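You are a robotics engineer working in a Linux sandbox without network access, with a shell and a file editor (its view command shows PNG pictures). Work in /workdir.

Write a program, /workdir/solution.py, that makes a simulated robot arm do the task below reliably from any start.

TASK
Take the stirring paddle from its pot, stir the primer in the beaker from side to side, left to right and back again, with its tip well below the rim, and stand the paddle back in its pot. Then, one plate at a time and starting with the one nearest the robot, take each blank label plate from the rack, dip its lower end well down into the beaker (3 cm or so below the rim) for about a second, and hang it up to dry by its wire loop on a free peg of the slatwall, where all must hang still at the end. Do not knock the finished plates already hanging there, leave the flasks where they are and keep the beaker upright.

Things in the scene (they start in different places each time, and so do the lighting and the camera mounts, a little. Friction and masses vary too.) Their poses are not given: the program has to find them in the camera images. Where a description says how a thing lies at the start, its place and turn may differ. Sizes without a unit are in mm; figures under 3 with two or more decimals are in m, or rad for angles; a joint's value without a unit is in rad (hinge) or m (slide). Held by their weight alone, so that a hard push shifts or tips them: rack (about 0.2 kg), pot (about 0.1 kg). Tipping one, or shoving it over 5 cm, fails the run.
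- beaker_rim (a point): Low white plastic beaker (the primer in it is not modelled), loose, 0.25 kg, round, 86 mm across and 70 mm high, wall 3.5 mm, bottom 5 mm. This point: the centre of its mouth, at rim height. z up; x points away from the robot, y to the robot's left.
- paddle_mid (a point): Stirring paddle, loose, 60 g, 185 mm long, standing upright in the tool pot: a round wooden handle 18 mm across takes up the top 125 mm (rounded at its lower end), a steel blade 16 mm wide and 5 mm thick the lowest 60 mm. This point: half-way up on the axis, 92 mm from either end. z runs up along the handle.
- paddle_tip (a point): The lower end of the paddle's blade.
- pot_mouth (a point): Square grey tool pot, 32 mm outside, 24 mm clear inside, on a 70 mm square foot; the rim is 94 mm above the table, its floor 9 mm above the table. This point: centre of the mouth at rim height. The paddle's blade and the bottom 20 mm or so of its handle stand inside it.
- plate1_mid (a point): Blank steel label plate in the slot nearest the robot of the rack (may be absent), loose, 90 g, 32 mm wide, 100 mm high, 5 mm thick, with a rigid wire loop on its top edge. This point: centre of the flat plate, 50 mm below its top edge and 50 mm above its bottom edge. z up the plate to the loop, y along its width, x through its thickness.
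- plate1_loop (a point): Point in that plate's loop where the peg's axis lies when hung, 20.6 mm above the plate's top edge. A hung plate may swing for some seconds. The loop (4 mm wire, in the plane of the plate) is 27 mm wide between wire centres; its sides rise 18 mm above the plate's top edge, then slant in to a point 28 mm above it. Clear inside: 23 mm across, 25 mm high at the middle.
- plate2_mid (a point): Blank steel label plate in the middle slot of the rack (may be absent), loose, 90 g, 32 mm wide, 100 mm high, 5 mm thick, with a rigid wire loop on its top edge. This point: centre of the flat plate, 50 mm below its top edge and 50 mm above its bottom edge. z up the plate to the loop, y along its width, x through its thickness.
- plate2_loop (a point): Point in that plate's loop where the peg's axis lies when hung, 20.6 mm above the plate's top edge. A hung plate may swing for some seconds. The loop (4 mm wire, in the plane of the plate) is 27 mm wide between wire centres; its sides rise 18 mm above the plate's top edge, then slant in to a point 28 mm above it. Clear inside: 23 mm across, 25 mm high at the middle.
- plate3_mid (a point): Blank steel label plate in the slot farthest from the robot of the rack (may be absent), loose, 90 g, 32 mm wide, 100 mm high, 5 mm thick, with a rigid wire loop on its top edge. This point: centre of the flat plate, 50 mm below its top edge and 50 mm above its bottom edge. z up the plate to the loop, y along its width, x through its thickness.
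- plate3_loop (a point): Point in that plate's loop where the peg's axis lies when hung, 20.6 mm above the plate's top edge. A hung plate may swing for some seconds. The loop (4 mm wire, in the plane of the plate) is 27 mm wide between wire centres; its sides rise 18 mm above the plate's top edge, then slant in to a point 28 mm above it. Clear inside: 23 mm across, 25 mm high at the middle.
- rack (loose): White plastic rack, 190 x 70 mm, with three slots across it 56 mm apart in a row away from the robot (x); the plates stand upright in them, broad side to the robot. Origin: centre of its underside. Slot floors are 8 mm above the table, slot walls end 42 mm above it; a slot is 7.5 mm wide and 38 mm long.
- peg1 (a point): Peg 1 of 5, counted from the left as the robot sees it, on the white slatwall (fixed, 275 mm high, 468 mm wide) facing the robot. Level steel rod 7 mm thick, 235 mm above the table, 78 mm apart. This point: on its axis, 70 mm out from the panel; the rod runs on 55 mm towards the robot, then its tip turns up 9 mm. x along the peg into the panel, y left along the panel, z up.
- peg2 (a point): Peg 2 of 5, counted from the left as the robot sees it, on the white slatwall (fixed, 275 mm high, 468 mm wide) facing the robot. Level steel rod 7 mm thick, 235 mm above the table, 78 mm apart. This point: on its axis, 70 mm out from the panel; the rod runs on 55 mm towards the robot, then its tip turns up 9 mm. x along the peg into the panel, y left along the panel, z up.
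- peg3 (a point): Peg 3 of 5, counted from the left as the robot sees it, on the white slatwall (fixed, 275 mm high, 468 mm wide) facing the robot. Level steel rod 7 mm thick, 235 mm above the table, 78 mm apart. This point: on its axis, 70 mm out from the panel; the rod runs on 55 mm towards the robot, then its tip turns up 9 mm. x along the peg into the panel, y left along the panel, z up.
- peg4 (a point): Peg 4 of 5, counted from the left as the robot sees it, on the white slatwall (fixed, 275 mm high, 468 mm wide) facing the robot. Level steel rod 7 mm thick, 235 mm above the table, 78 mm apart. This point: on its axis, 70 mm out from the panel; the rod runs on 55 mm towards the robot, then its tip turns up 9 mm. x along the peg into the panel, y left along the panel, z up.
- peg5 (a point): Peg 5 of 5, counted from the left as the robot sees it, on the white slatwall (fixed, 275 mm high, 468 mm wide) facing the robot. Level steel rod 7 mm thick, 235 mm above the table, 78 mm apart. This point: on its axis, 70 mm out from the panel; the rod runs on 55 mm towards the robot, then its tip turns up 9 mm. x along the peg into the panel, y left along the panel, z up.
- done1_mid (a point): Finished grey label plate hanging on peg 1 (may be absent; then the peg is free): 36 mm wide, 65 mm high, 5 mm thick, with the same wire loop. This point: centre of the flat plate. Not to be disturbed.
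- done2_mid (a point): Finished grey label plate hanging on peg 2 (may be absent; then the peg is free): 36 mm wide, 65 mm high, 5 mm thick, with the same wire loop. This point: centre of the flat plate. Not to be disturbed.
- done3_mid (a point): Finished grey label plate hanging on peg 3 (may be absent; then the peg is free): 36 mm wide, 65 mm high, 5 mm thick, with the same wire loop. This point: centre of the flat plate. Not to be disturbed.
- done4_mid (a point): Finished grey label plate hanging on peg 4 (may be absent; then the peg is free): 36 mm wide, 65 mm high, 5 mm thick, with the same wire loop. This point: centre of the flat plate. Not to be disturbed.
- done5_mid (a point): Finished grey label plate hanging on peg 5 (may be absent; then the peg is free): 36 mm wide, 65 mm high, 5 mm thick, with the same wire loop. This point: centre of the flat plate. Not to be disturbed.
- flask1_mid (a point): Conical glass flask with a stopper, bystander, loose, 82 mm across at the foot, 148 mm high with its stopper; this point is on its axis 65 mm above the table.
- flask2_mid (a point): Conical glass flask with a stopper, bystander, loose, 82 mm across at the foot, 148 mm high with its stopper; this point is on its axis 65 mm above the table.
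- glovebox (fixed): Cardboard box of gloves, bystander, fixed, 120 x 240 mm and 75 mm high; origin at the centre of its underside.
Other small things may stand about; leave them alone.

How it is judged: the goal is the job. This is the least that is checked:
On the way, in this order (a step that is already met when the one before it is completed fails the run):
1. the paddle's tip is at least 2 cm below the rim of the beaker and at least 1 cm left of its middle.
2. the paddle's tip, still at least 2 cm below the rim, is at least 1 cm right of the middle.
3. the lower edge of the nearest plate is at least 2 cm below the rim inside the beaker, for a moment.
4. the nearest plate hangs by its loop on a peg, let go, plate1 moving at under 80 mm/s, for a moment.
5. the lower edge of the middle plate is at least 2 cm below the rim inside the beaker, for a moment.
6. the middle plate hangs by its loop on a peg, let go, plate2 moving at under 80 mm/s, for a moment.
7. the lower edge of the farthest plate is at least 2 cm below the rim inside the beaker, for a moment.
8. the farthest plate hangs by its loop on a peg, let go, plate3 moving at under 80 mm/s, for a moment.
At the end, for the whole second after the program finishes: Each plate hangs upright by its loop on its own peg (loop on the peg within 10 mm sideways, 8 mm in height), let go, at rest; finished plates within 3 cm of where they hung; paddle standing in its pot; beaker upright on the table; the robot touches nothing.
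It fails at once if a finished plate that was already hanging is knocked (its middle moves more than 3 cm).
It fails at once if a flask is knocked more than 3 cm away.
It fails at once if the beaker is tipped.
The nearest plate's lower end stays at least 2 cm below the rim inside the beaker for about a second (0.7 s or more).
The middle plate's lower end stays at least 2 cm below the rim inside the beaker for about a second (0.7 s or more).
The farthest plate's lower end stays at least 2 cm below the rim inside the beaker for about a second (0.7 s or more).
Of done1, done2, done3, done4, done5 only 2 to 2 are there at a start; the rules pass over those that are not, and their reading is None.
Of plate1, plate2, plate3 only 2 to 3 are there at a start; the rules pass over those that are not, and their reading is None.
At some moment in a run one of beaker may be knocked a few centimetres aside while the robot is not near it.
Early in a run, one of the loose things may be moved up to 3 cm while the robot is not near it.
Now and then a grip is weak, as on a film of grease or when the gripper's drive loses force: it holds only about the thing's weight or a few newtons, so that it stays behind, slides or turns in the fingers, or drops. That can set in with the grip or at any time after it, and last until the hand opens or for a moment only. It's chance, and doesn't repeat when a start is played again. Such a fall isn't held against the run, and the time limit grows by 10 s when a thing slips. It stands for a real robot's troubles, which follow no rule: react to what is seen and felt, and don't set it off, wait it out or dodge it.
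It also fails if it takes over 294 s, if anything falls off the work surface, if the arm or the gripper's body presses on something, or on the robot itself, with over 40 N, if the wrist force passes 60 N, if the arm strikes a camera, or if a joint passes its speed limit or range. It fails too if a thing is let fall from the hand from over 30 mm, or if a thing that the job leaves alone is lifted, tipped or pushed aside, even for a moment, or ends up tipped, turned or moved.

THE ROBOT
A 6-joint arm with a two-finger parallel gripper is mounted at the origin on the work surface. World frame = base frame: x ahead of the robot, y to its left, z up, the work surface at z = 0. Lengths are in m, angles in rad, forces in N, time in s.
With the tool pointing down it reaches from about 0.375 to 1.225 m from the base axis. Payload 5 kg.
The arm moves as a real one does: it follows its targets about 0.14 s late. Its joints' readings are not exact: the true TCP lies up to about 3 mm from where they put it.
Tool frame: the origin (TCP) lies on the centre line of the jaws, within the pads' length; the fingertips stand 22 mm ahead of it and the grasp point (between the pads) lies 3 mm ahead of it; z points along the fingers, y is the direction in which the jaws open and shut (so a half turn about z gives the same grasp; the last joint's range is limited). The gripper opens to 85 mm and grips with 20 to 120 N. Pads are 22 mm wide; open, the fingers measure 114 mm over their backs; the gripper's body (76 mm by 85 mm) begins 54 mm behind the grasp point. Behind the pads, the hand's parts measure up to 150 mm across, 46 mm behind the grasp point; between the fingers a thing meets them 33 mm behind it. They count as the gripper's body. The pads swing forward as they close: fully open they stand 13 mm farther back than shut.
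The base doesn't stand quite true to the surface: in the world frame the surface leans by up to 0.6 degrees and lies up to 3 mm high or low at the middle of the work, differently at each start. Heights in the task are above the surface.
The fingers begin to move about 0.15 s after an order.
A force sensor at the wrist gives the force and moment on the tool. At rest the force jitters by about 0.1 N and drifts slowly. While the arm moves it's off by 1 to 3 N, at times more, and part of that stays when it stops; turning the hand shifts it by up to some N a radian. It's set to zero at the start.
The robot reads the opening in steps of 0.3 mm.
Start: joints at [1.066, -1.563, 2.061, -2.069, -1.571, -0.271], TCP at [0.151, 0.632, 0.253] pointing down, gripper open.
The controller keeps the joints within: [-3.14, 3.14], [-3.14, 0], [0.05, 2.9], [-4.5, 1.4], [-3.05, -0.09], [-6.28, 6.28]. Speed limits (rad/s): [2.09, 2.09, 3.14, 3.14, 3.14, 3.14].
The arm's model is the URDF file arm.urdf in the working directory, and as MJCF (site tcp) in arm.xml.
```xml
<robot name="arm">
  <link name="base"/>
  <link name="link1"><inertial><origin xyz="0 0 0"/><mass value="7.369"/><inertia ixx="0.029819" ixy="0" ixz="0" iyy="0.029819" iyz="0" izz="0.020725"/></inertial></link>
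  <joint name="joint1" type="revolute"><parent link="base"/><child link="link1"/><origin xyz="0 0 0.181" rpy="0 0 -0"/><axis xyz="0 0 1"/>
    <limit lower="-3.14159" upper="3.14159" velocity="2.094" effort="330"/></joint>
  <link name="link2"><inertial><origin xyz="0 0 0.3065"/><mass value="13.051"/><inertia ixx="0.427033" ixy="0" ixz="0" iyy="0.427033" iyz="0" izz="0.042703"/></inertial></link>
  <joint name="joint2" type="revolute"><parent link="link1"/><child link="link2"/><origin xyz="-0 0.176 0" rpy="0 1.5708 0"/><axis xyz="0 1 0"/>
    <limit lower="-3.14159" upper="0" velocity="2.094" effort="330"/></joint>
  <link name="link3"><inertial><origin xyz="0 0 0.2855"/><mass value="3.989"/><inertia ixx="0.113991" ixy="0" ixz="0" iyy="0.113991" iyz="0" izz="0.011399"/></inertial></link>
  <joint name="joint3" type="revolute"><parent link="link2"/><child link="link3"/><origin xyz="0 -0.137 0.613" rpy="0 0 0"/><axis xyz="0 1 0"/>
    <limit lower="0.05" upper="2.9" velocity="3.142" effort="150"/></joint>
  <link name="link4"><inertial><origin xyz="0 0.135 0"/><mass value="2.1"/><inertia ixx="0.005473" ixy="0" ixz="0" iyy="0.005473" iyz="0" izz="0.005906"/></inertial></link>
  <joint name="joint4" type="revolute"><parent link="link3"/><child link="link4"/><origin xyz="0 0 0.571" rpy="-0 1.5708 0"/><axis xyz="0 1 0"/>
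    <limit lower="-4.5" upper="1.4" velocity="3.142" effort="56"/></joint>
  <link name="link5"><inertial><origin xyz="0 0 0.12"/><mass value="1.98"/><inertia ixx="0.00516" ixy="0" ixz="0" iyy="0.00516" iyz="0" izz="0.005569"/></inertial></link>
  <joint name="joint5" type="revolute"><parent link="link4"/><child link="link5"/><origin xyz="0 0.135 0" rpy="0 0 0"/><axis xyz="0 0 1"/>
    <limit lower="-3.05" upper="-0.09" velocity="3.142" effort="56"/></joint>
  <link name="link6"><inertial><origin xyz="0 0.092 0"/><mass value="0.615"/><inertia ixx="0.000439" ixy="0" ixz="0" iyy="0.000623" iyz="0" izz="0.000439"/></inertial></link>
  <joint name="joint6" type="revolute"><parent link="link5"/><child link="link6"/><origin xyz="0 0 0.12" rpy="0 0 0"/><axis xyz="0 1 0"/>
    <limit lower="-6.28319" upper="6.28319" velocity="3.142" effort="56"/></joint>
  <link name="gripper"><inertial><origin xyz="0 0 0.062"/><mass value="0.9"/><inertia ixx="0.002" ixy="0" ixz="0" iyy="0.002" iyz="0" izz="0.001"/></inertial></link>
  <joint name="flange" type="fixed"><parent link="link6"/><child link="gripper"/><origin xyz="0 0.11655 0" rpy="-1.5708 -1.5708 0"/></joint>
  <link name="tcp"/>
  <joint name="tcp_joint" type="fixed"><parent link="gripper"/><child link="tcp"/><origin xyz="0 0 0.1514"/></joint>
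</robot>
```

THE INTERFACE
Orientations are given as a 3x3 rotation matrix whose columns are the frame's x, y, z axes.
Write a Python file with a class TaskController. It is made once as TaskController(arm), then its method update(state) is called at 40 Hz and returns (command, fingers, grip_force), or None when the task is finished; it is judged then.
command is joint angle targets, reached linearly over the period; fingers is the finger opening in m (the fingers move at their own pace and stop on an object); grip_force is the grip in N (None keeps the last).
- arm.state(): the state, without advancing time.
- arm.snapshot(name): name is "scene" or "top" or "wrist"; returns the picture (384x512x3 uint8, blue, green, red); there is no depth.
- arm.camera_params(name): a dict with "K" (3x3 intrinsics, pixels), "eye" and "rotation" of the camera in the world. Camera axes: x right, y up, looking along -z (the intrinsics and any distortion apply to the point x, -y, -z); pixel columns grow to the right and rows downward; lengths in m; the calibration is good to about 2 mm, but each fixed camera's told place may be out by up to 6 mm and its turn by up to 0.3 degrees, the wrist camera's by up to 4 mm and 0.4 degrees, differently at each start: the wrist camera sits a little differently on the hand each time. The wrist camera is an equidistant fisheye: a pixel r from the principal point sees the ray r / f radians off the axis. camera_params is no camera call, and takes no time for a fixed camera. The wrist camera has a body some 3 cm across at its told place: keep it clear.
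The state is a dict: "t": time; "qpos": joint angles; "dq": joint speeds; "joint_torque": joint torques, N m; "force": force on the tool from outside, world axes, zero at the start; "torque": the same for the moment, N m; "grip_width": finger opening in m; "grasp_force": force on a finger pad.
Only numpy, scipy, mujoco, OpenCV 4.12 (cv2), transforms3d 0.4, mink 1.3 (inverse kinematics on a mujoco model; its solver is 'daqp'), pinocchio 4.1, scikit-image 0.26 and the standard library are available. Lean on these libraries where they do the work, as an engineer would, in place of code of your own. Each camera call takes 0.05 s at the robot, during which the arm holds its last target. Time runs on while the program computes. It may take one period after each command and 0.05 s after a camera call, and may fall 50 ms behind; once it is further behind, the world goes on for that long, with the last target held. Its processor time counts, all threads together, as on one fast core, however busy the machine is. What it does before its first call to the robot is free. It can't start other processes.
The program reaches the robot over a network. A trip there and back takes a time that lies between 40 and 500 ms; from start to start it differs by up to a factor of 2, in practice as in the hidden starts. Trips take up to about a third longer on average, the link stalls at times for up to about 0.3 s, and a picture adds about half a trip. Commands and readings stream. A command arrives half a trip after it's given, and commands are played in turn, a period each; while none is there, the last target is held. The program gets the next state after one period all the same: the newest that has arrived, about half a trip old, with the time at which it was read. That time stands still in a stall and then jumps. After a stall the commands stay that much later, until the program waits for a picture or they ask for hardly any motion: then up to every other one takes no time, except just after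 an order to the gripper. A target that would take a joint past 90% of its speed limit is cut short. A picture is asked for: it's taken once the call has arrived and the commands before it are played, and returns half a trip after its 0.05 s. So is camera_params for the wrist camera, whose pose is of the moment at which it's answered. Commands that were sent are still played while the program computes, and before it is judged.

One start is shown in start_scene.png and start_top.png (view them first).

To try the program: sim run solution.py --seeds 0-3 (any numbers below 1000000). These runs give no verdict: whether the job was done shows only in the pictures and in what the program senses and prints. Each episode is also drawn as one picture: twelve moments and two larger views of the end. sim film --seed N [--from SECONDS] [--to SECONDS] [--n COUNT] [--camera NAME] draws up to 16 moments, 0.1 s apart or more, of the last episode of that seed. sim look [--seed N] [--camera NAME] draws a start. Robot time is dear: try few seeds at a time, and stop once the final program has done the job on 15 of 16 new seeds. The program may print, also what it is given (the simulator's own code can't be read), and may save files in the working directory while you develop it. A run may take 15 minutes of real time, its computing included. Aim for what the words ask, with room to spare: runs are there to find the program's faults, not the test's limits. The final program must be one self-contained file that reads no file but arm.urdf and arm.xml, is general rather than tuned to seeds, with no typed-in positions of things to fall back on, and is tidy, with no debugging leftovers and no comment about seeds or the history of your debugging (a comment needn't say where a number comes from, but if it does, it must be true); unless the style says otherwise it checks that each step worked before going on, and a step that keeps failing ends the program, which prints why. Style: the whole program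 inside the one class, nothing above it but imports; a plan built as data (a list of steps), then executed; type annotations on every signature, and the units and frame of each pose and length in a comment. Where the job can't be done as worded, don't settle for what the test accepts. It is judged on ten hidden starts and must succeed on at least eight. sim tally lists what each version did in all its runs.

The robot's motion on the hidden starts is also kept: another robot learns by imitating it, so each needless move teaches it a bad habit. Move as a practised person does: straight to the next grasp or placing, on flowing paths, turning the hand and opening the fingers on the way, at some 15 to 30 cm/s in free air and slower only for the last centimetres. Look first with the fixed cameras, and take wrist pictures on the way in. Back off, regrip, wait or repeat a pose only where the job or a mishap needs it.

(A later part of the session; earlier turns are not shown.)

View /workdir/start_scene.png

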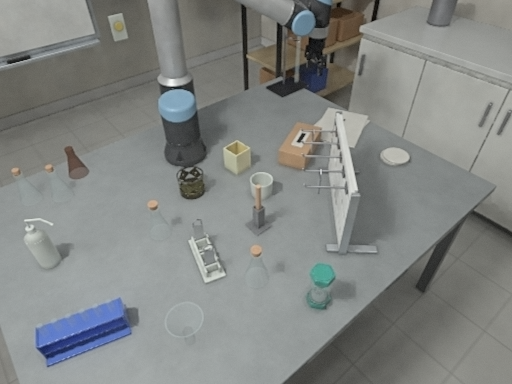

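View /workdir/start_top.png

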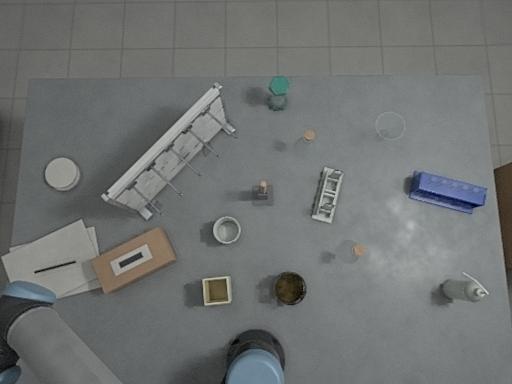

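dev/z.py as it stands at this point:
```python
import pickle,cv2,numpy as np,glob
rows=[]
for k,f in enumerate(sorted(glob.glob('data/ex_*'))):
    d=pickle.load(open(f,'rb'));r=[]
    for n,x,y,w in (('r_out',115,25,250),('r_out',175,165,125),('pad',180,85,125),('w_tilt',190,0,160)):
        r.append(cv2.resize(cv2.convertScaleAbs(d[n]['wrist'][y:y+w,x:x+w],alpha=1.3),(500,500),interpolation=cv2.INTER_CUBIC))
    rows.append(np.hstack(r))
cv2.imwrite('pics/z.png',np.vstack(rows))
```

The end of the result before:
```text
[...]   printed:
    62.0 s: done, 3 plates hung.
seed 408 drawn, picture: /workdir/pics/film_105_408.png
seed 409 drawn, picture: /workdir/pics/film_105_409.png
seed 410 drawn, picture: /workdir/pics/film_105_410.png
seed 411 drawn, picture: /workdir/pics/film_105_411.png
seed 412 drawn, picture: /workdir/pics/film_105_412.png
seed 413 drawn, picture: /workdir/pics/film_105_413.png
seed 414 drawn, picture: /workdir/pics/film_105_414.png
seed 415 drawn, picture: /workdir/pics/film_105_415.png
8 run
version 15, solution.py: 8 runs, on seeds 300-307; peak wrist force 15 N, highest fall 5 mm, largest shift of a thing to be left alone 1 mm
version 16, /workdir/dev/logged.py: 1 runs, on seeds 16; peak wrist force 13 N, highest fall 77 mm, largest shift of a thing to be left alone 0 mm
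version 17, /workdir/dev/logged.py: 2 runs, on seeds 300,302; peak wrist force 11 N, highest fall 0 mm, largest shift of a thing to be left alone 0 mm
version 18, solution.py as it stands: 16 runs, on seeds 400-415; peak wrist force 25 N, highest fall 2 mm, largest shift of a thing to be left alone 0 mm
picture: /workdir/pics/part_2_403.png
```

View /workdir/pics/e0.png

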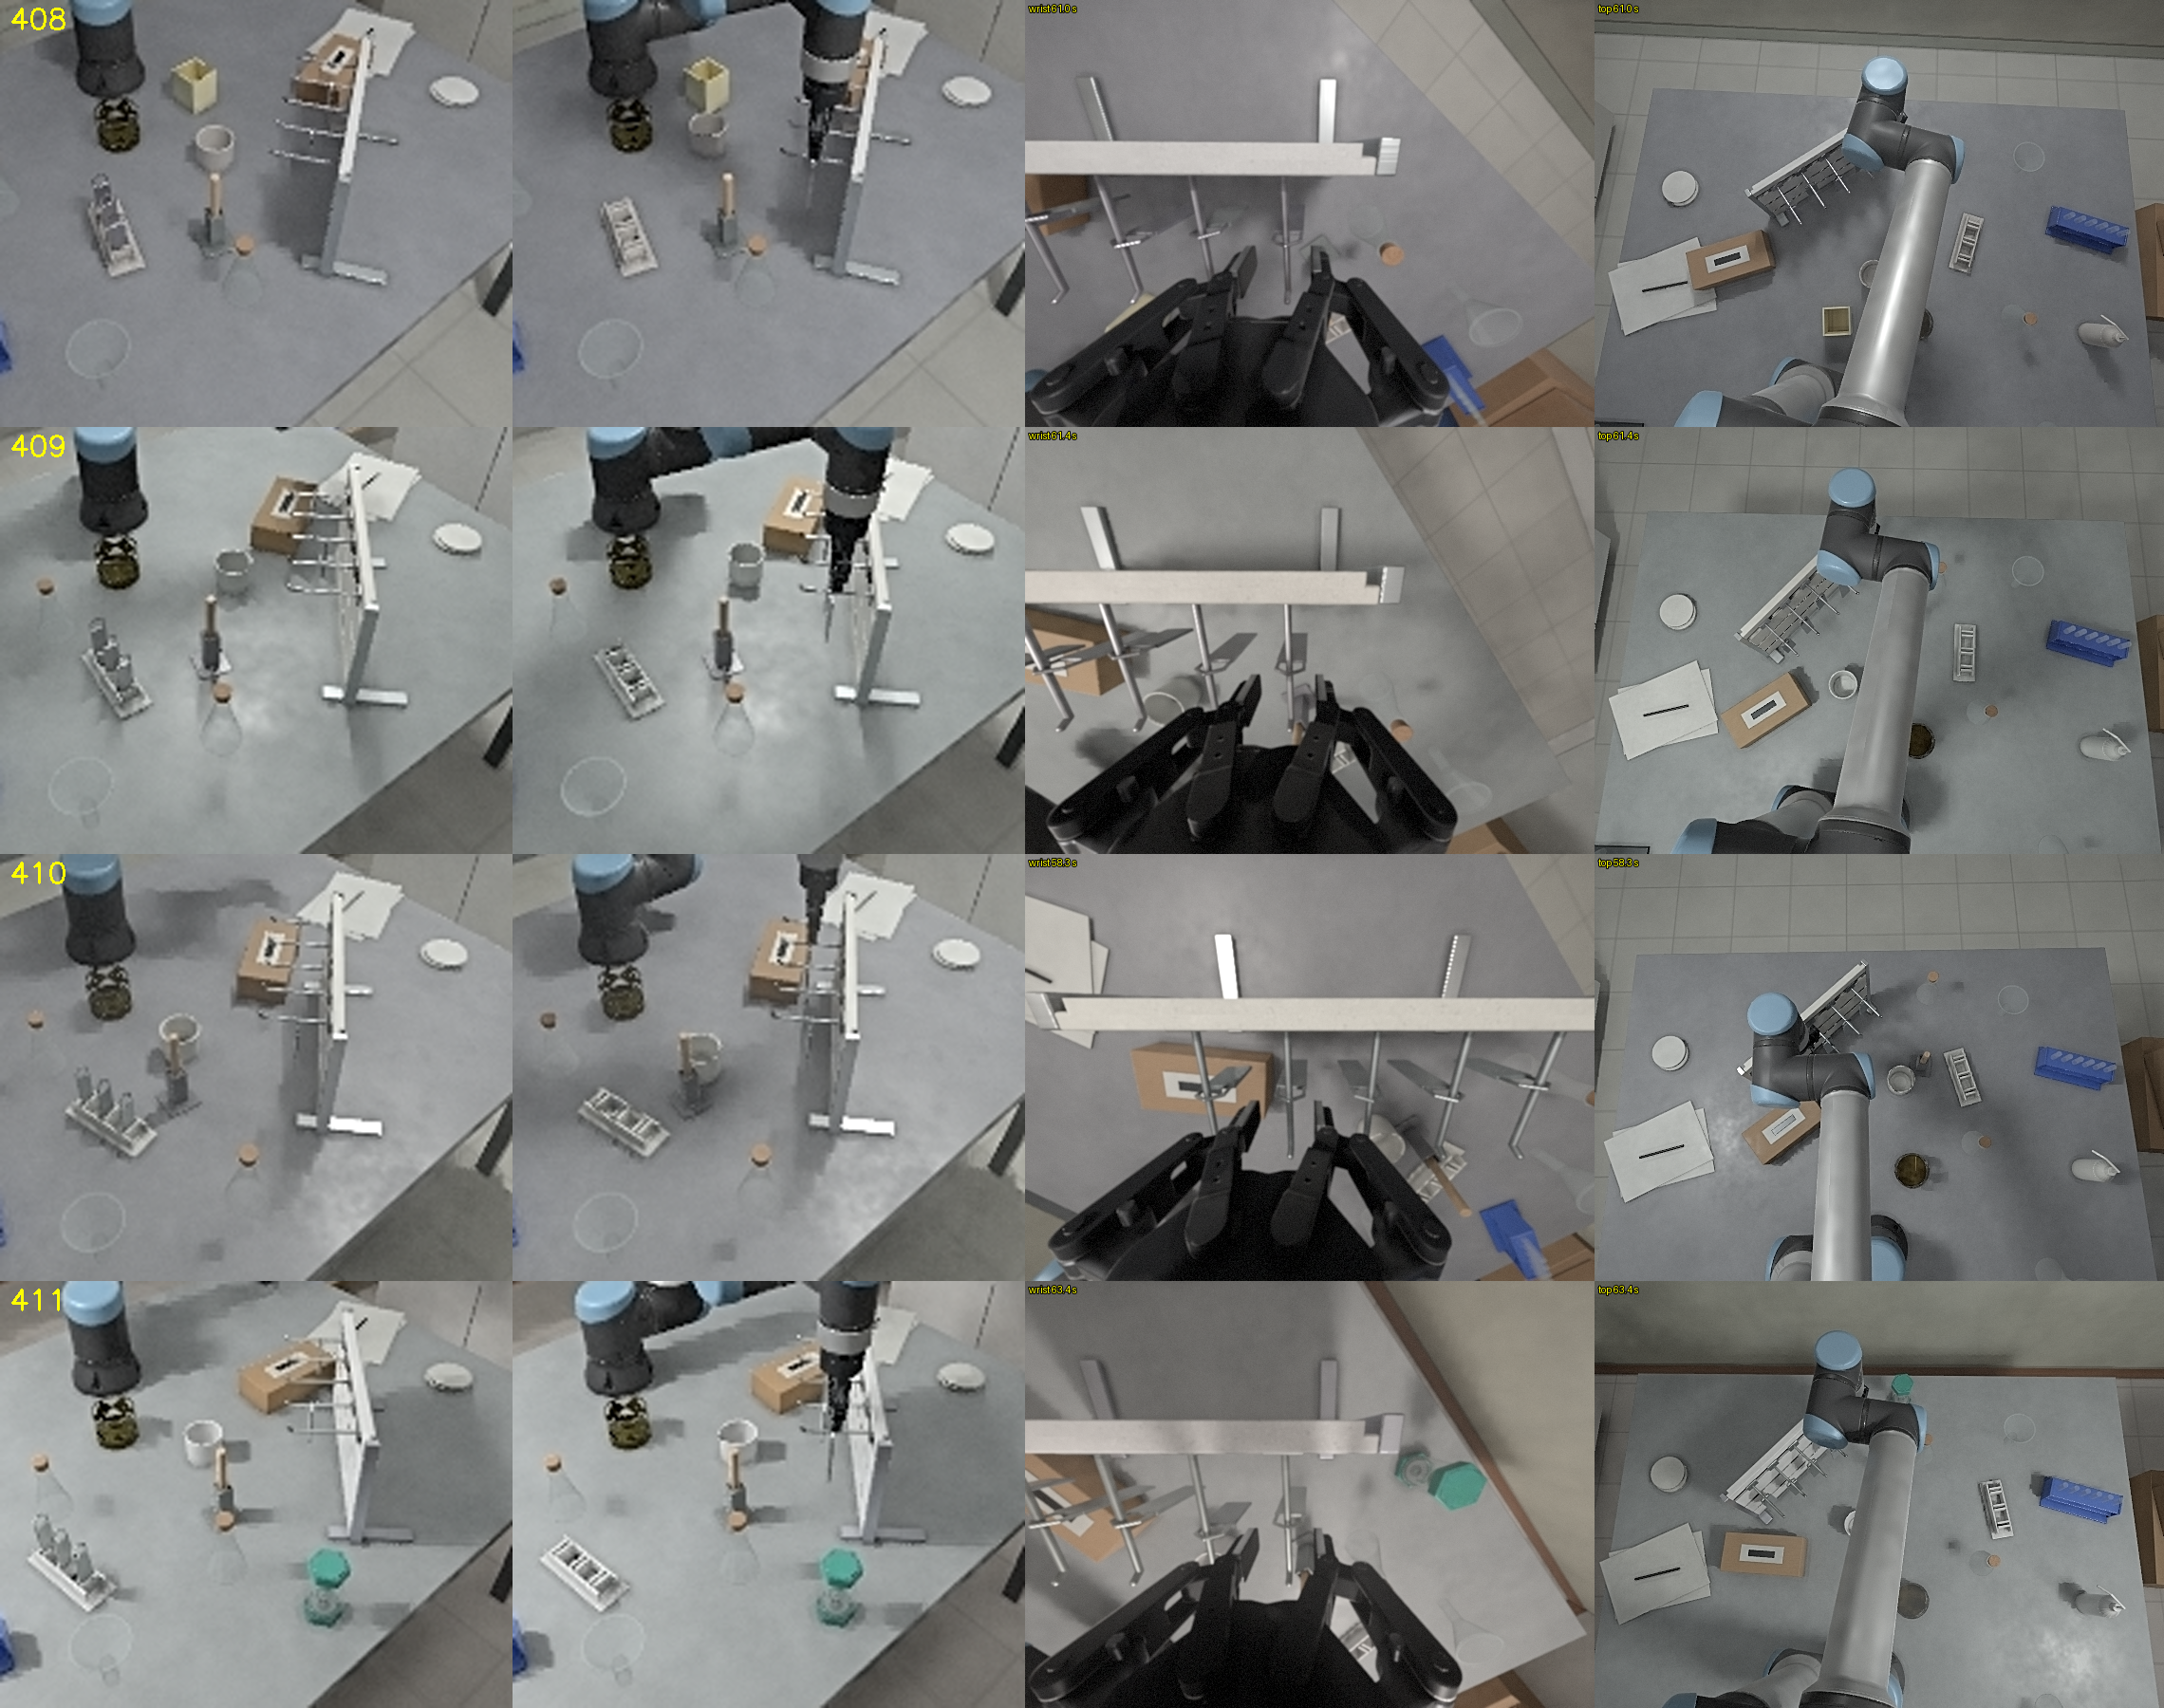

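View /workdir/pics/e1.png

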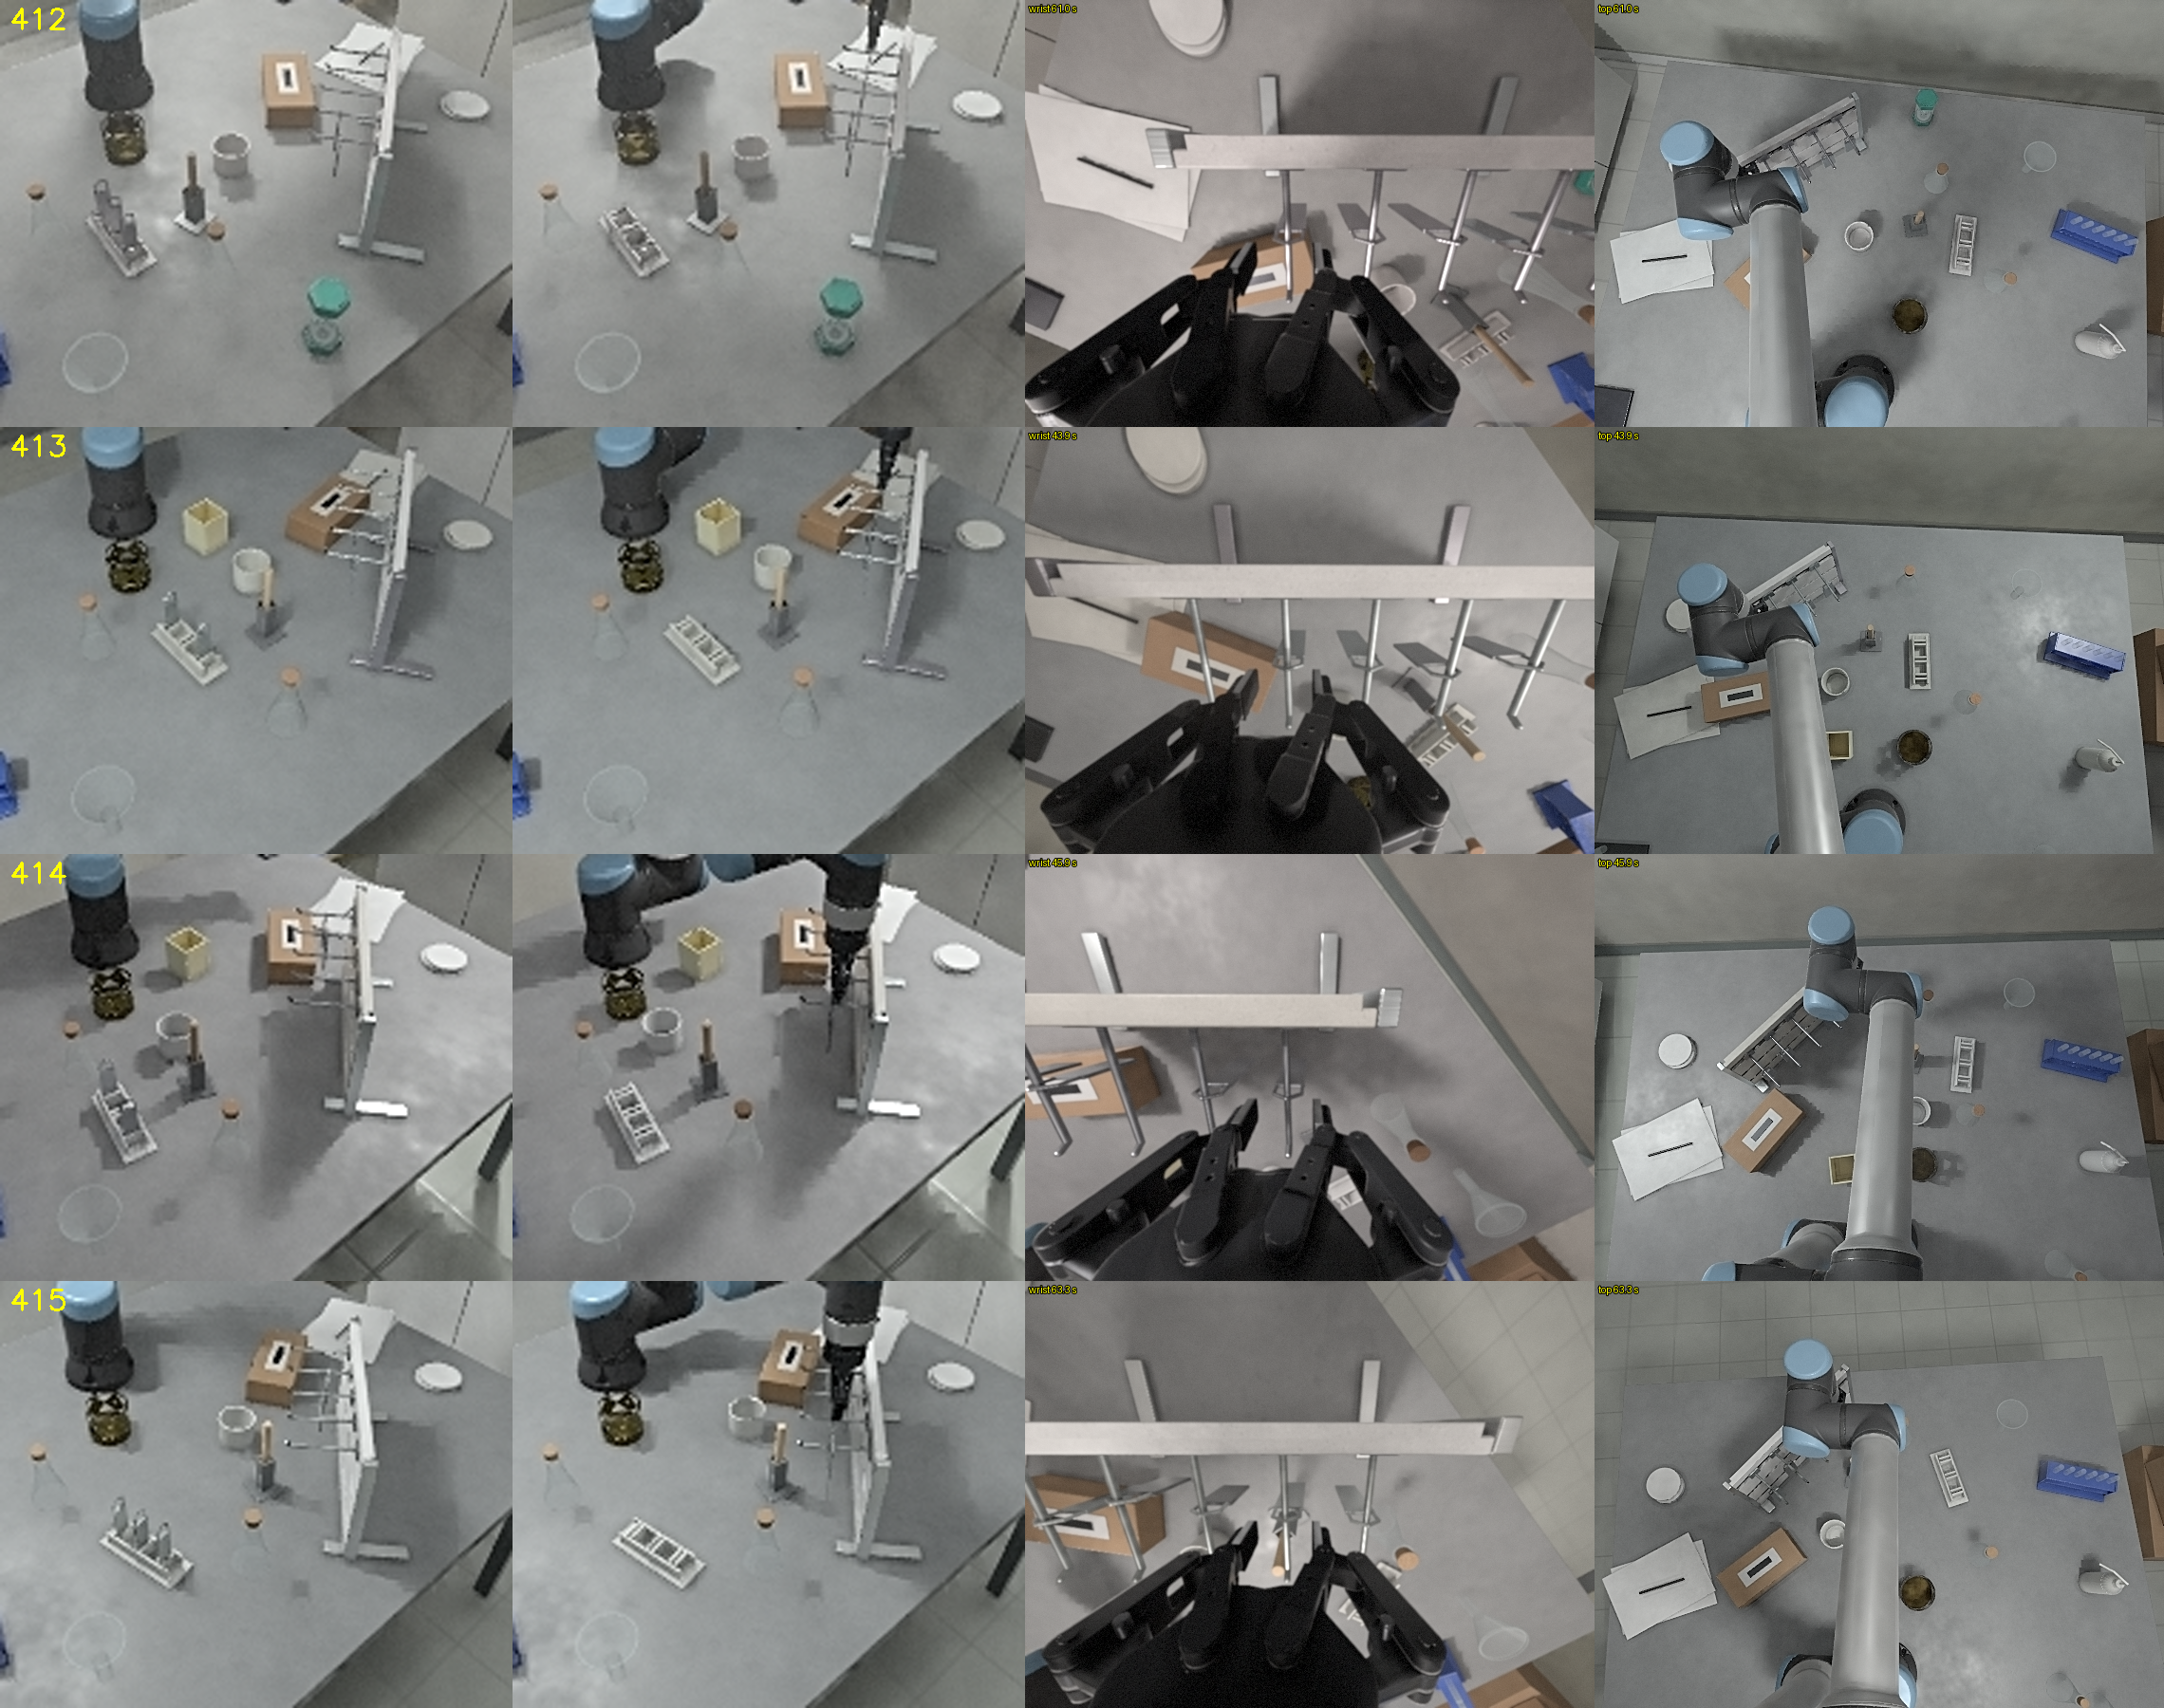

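```bash
cd /workdir; sim film --seed 413 --from 8.5 --to 12.5 --n 8 --camera wrist; sim film --seed 413 --from 21.5 --to 25.5 --n 16 --camera wrist; sim tally | tail -8; grep -niE "seed|debug|todo|hack" solution.py; awk 'length>130' solution.py | wc -l; sed -n 1,14p solution.py; md5sum solution.py; python - <<'E'
import cv2,glob,numpy as np,os
f=sorted(glob.glob('pics/part_*_413.png'),key=os.path.getmtime);a=[cv2.imread(p) for p in f];w=min(x.shape[1] for x in a)
cv2.imwrite('pics/z.png',np.vstack([cv2.resize(x,(w,x.shape[0]*w//x.shape[1])) for x in a]))
E
```

View /workdir/pics/z.png

```text
picture: /workdir/pics/part_3_413.png
picture: /workdir/pics/part_4_413.png
version 11, /workdir/dev/logged.py: 8 runs, on seeds 100-107; peak wrist force 63 N, highest fall 1 mm, largest shift of a thing to be left alone 2 mm
version 12, /workdir/dev/logged.py: 4 runs, on seeds 10-13; peak wrist force 61 N, highest fall 92 mm, largest shift of a thing to be left alone 0 mm
version 13, /workdir/dev/logged.py: 4 runs, on seeds 10-13; peak wrist force 41 N, highest fall 72 mm, largest shift of a thing to be left alone 0 mm
version 14, /workdir/dev/logged.py: 4 runs, on seeds 14-17; peak wrist force 31 N, highest fall 104 mm, largest shift of a thing to be left alone 0 mm
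version 15, solution.py: 8 runs, on seeds 300-307; peak wrist force 15 N, highest fall 5 mm, largest shift of a thing to be left alone 1 mm
version 16, /workdir/dev/logged.py: 1 runs, on seeds 16; peak wrist force 13 N, highest fall 77 mm, largest shift of a thing to be left alone 0 mm
version 17, /workdir/dev/logged.py: 2 runs, on seeds 300,302; peak wrist force 11 N, highest fall 0 mm, largest shift of a thing to be left alone 0 mm
version 18, solution.py as it stands: 16 runs, on seeds 400-415; peak wrist force 25 N, highest fall 2 mm, largest shift of a thing to be left alone 0 mm
0
from collections.abc import Callable, Generator, Iterator, Sequence
from types import SimpleNamespace
from typing import Any

import cv2
import mink
import mujoco
import numpy as np
from scipy.ndimage import convolve1d
from scipy.spatial import ConvexHull
from scipy.spatial.transform import Rotation, Slerp


class TaskController:
31a213ff0f4311235e58ebd5e98389da  solution.py
```

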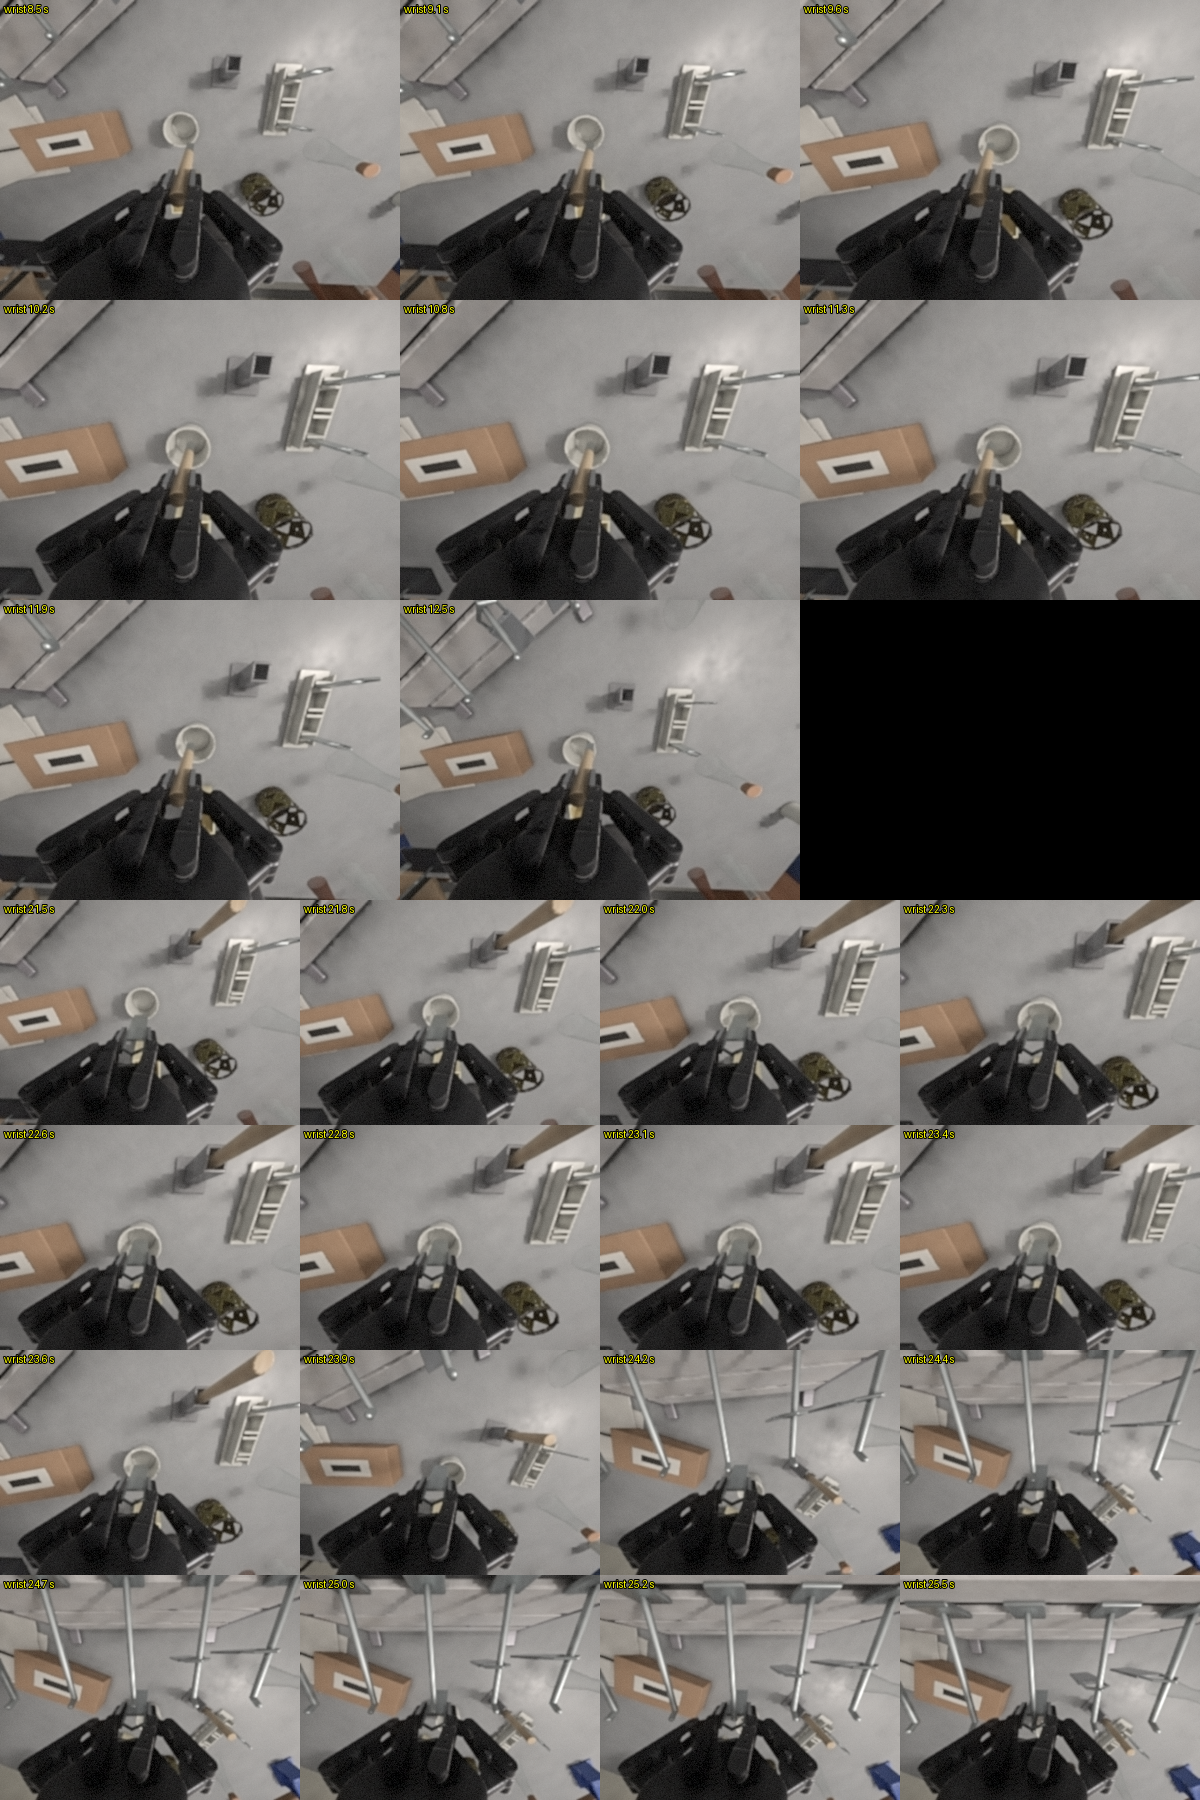

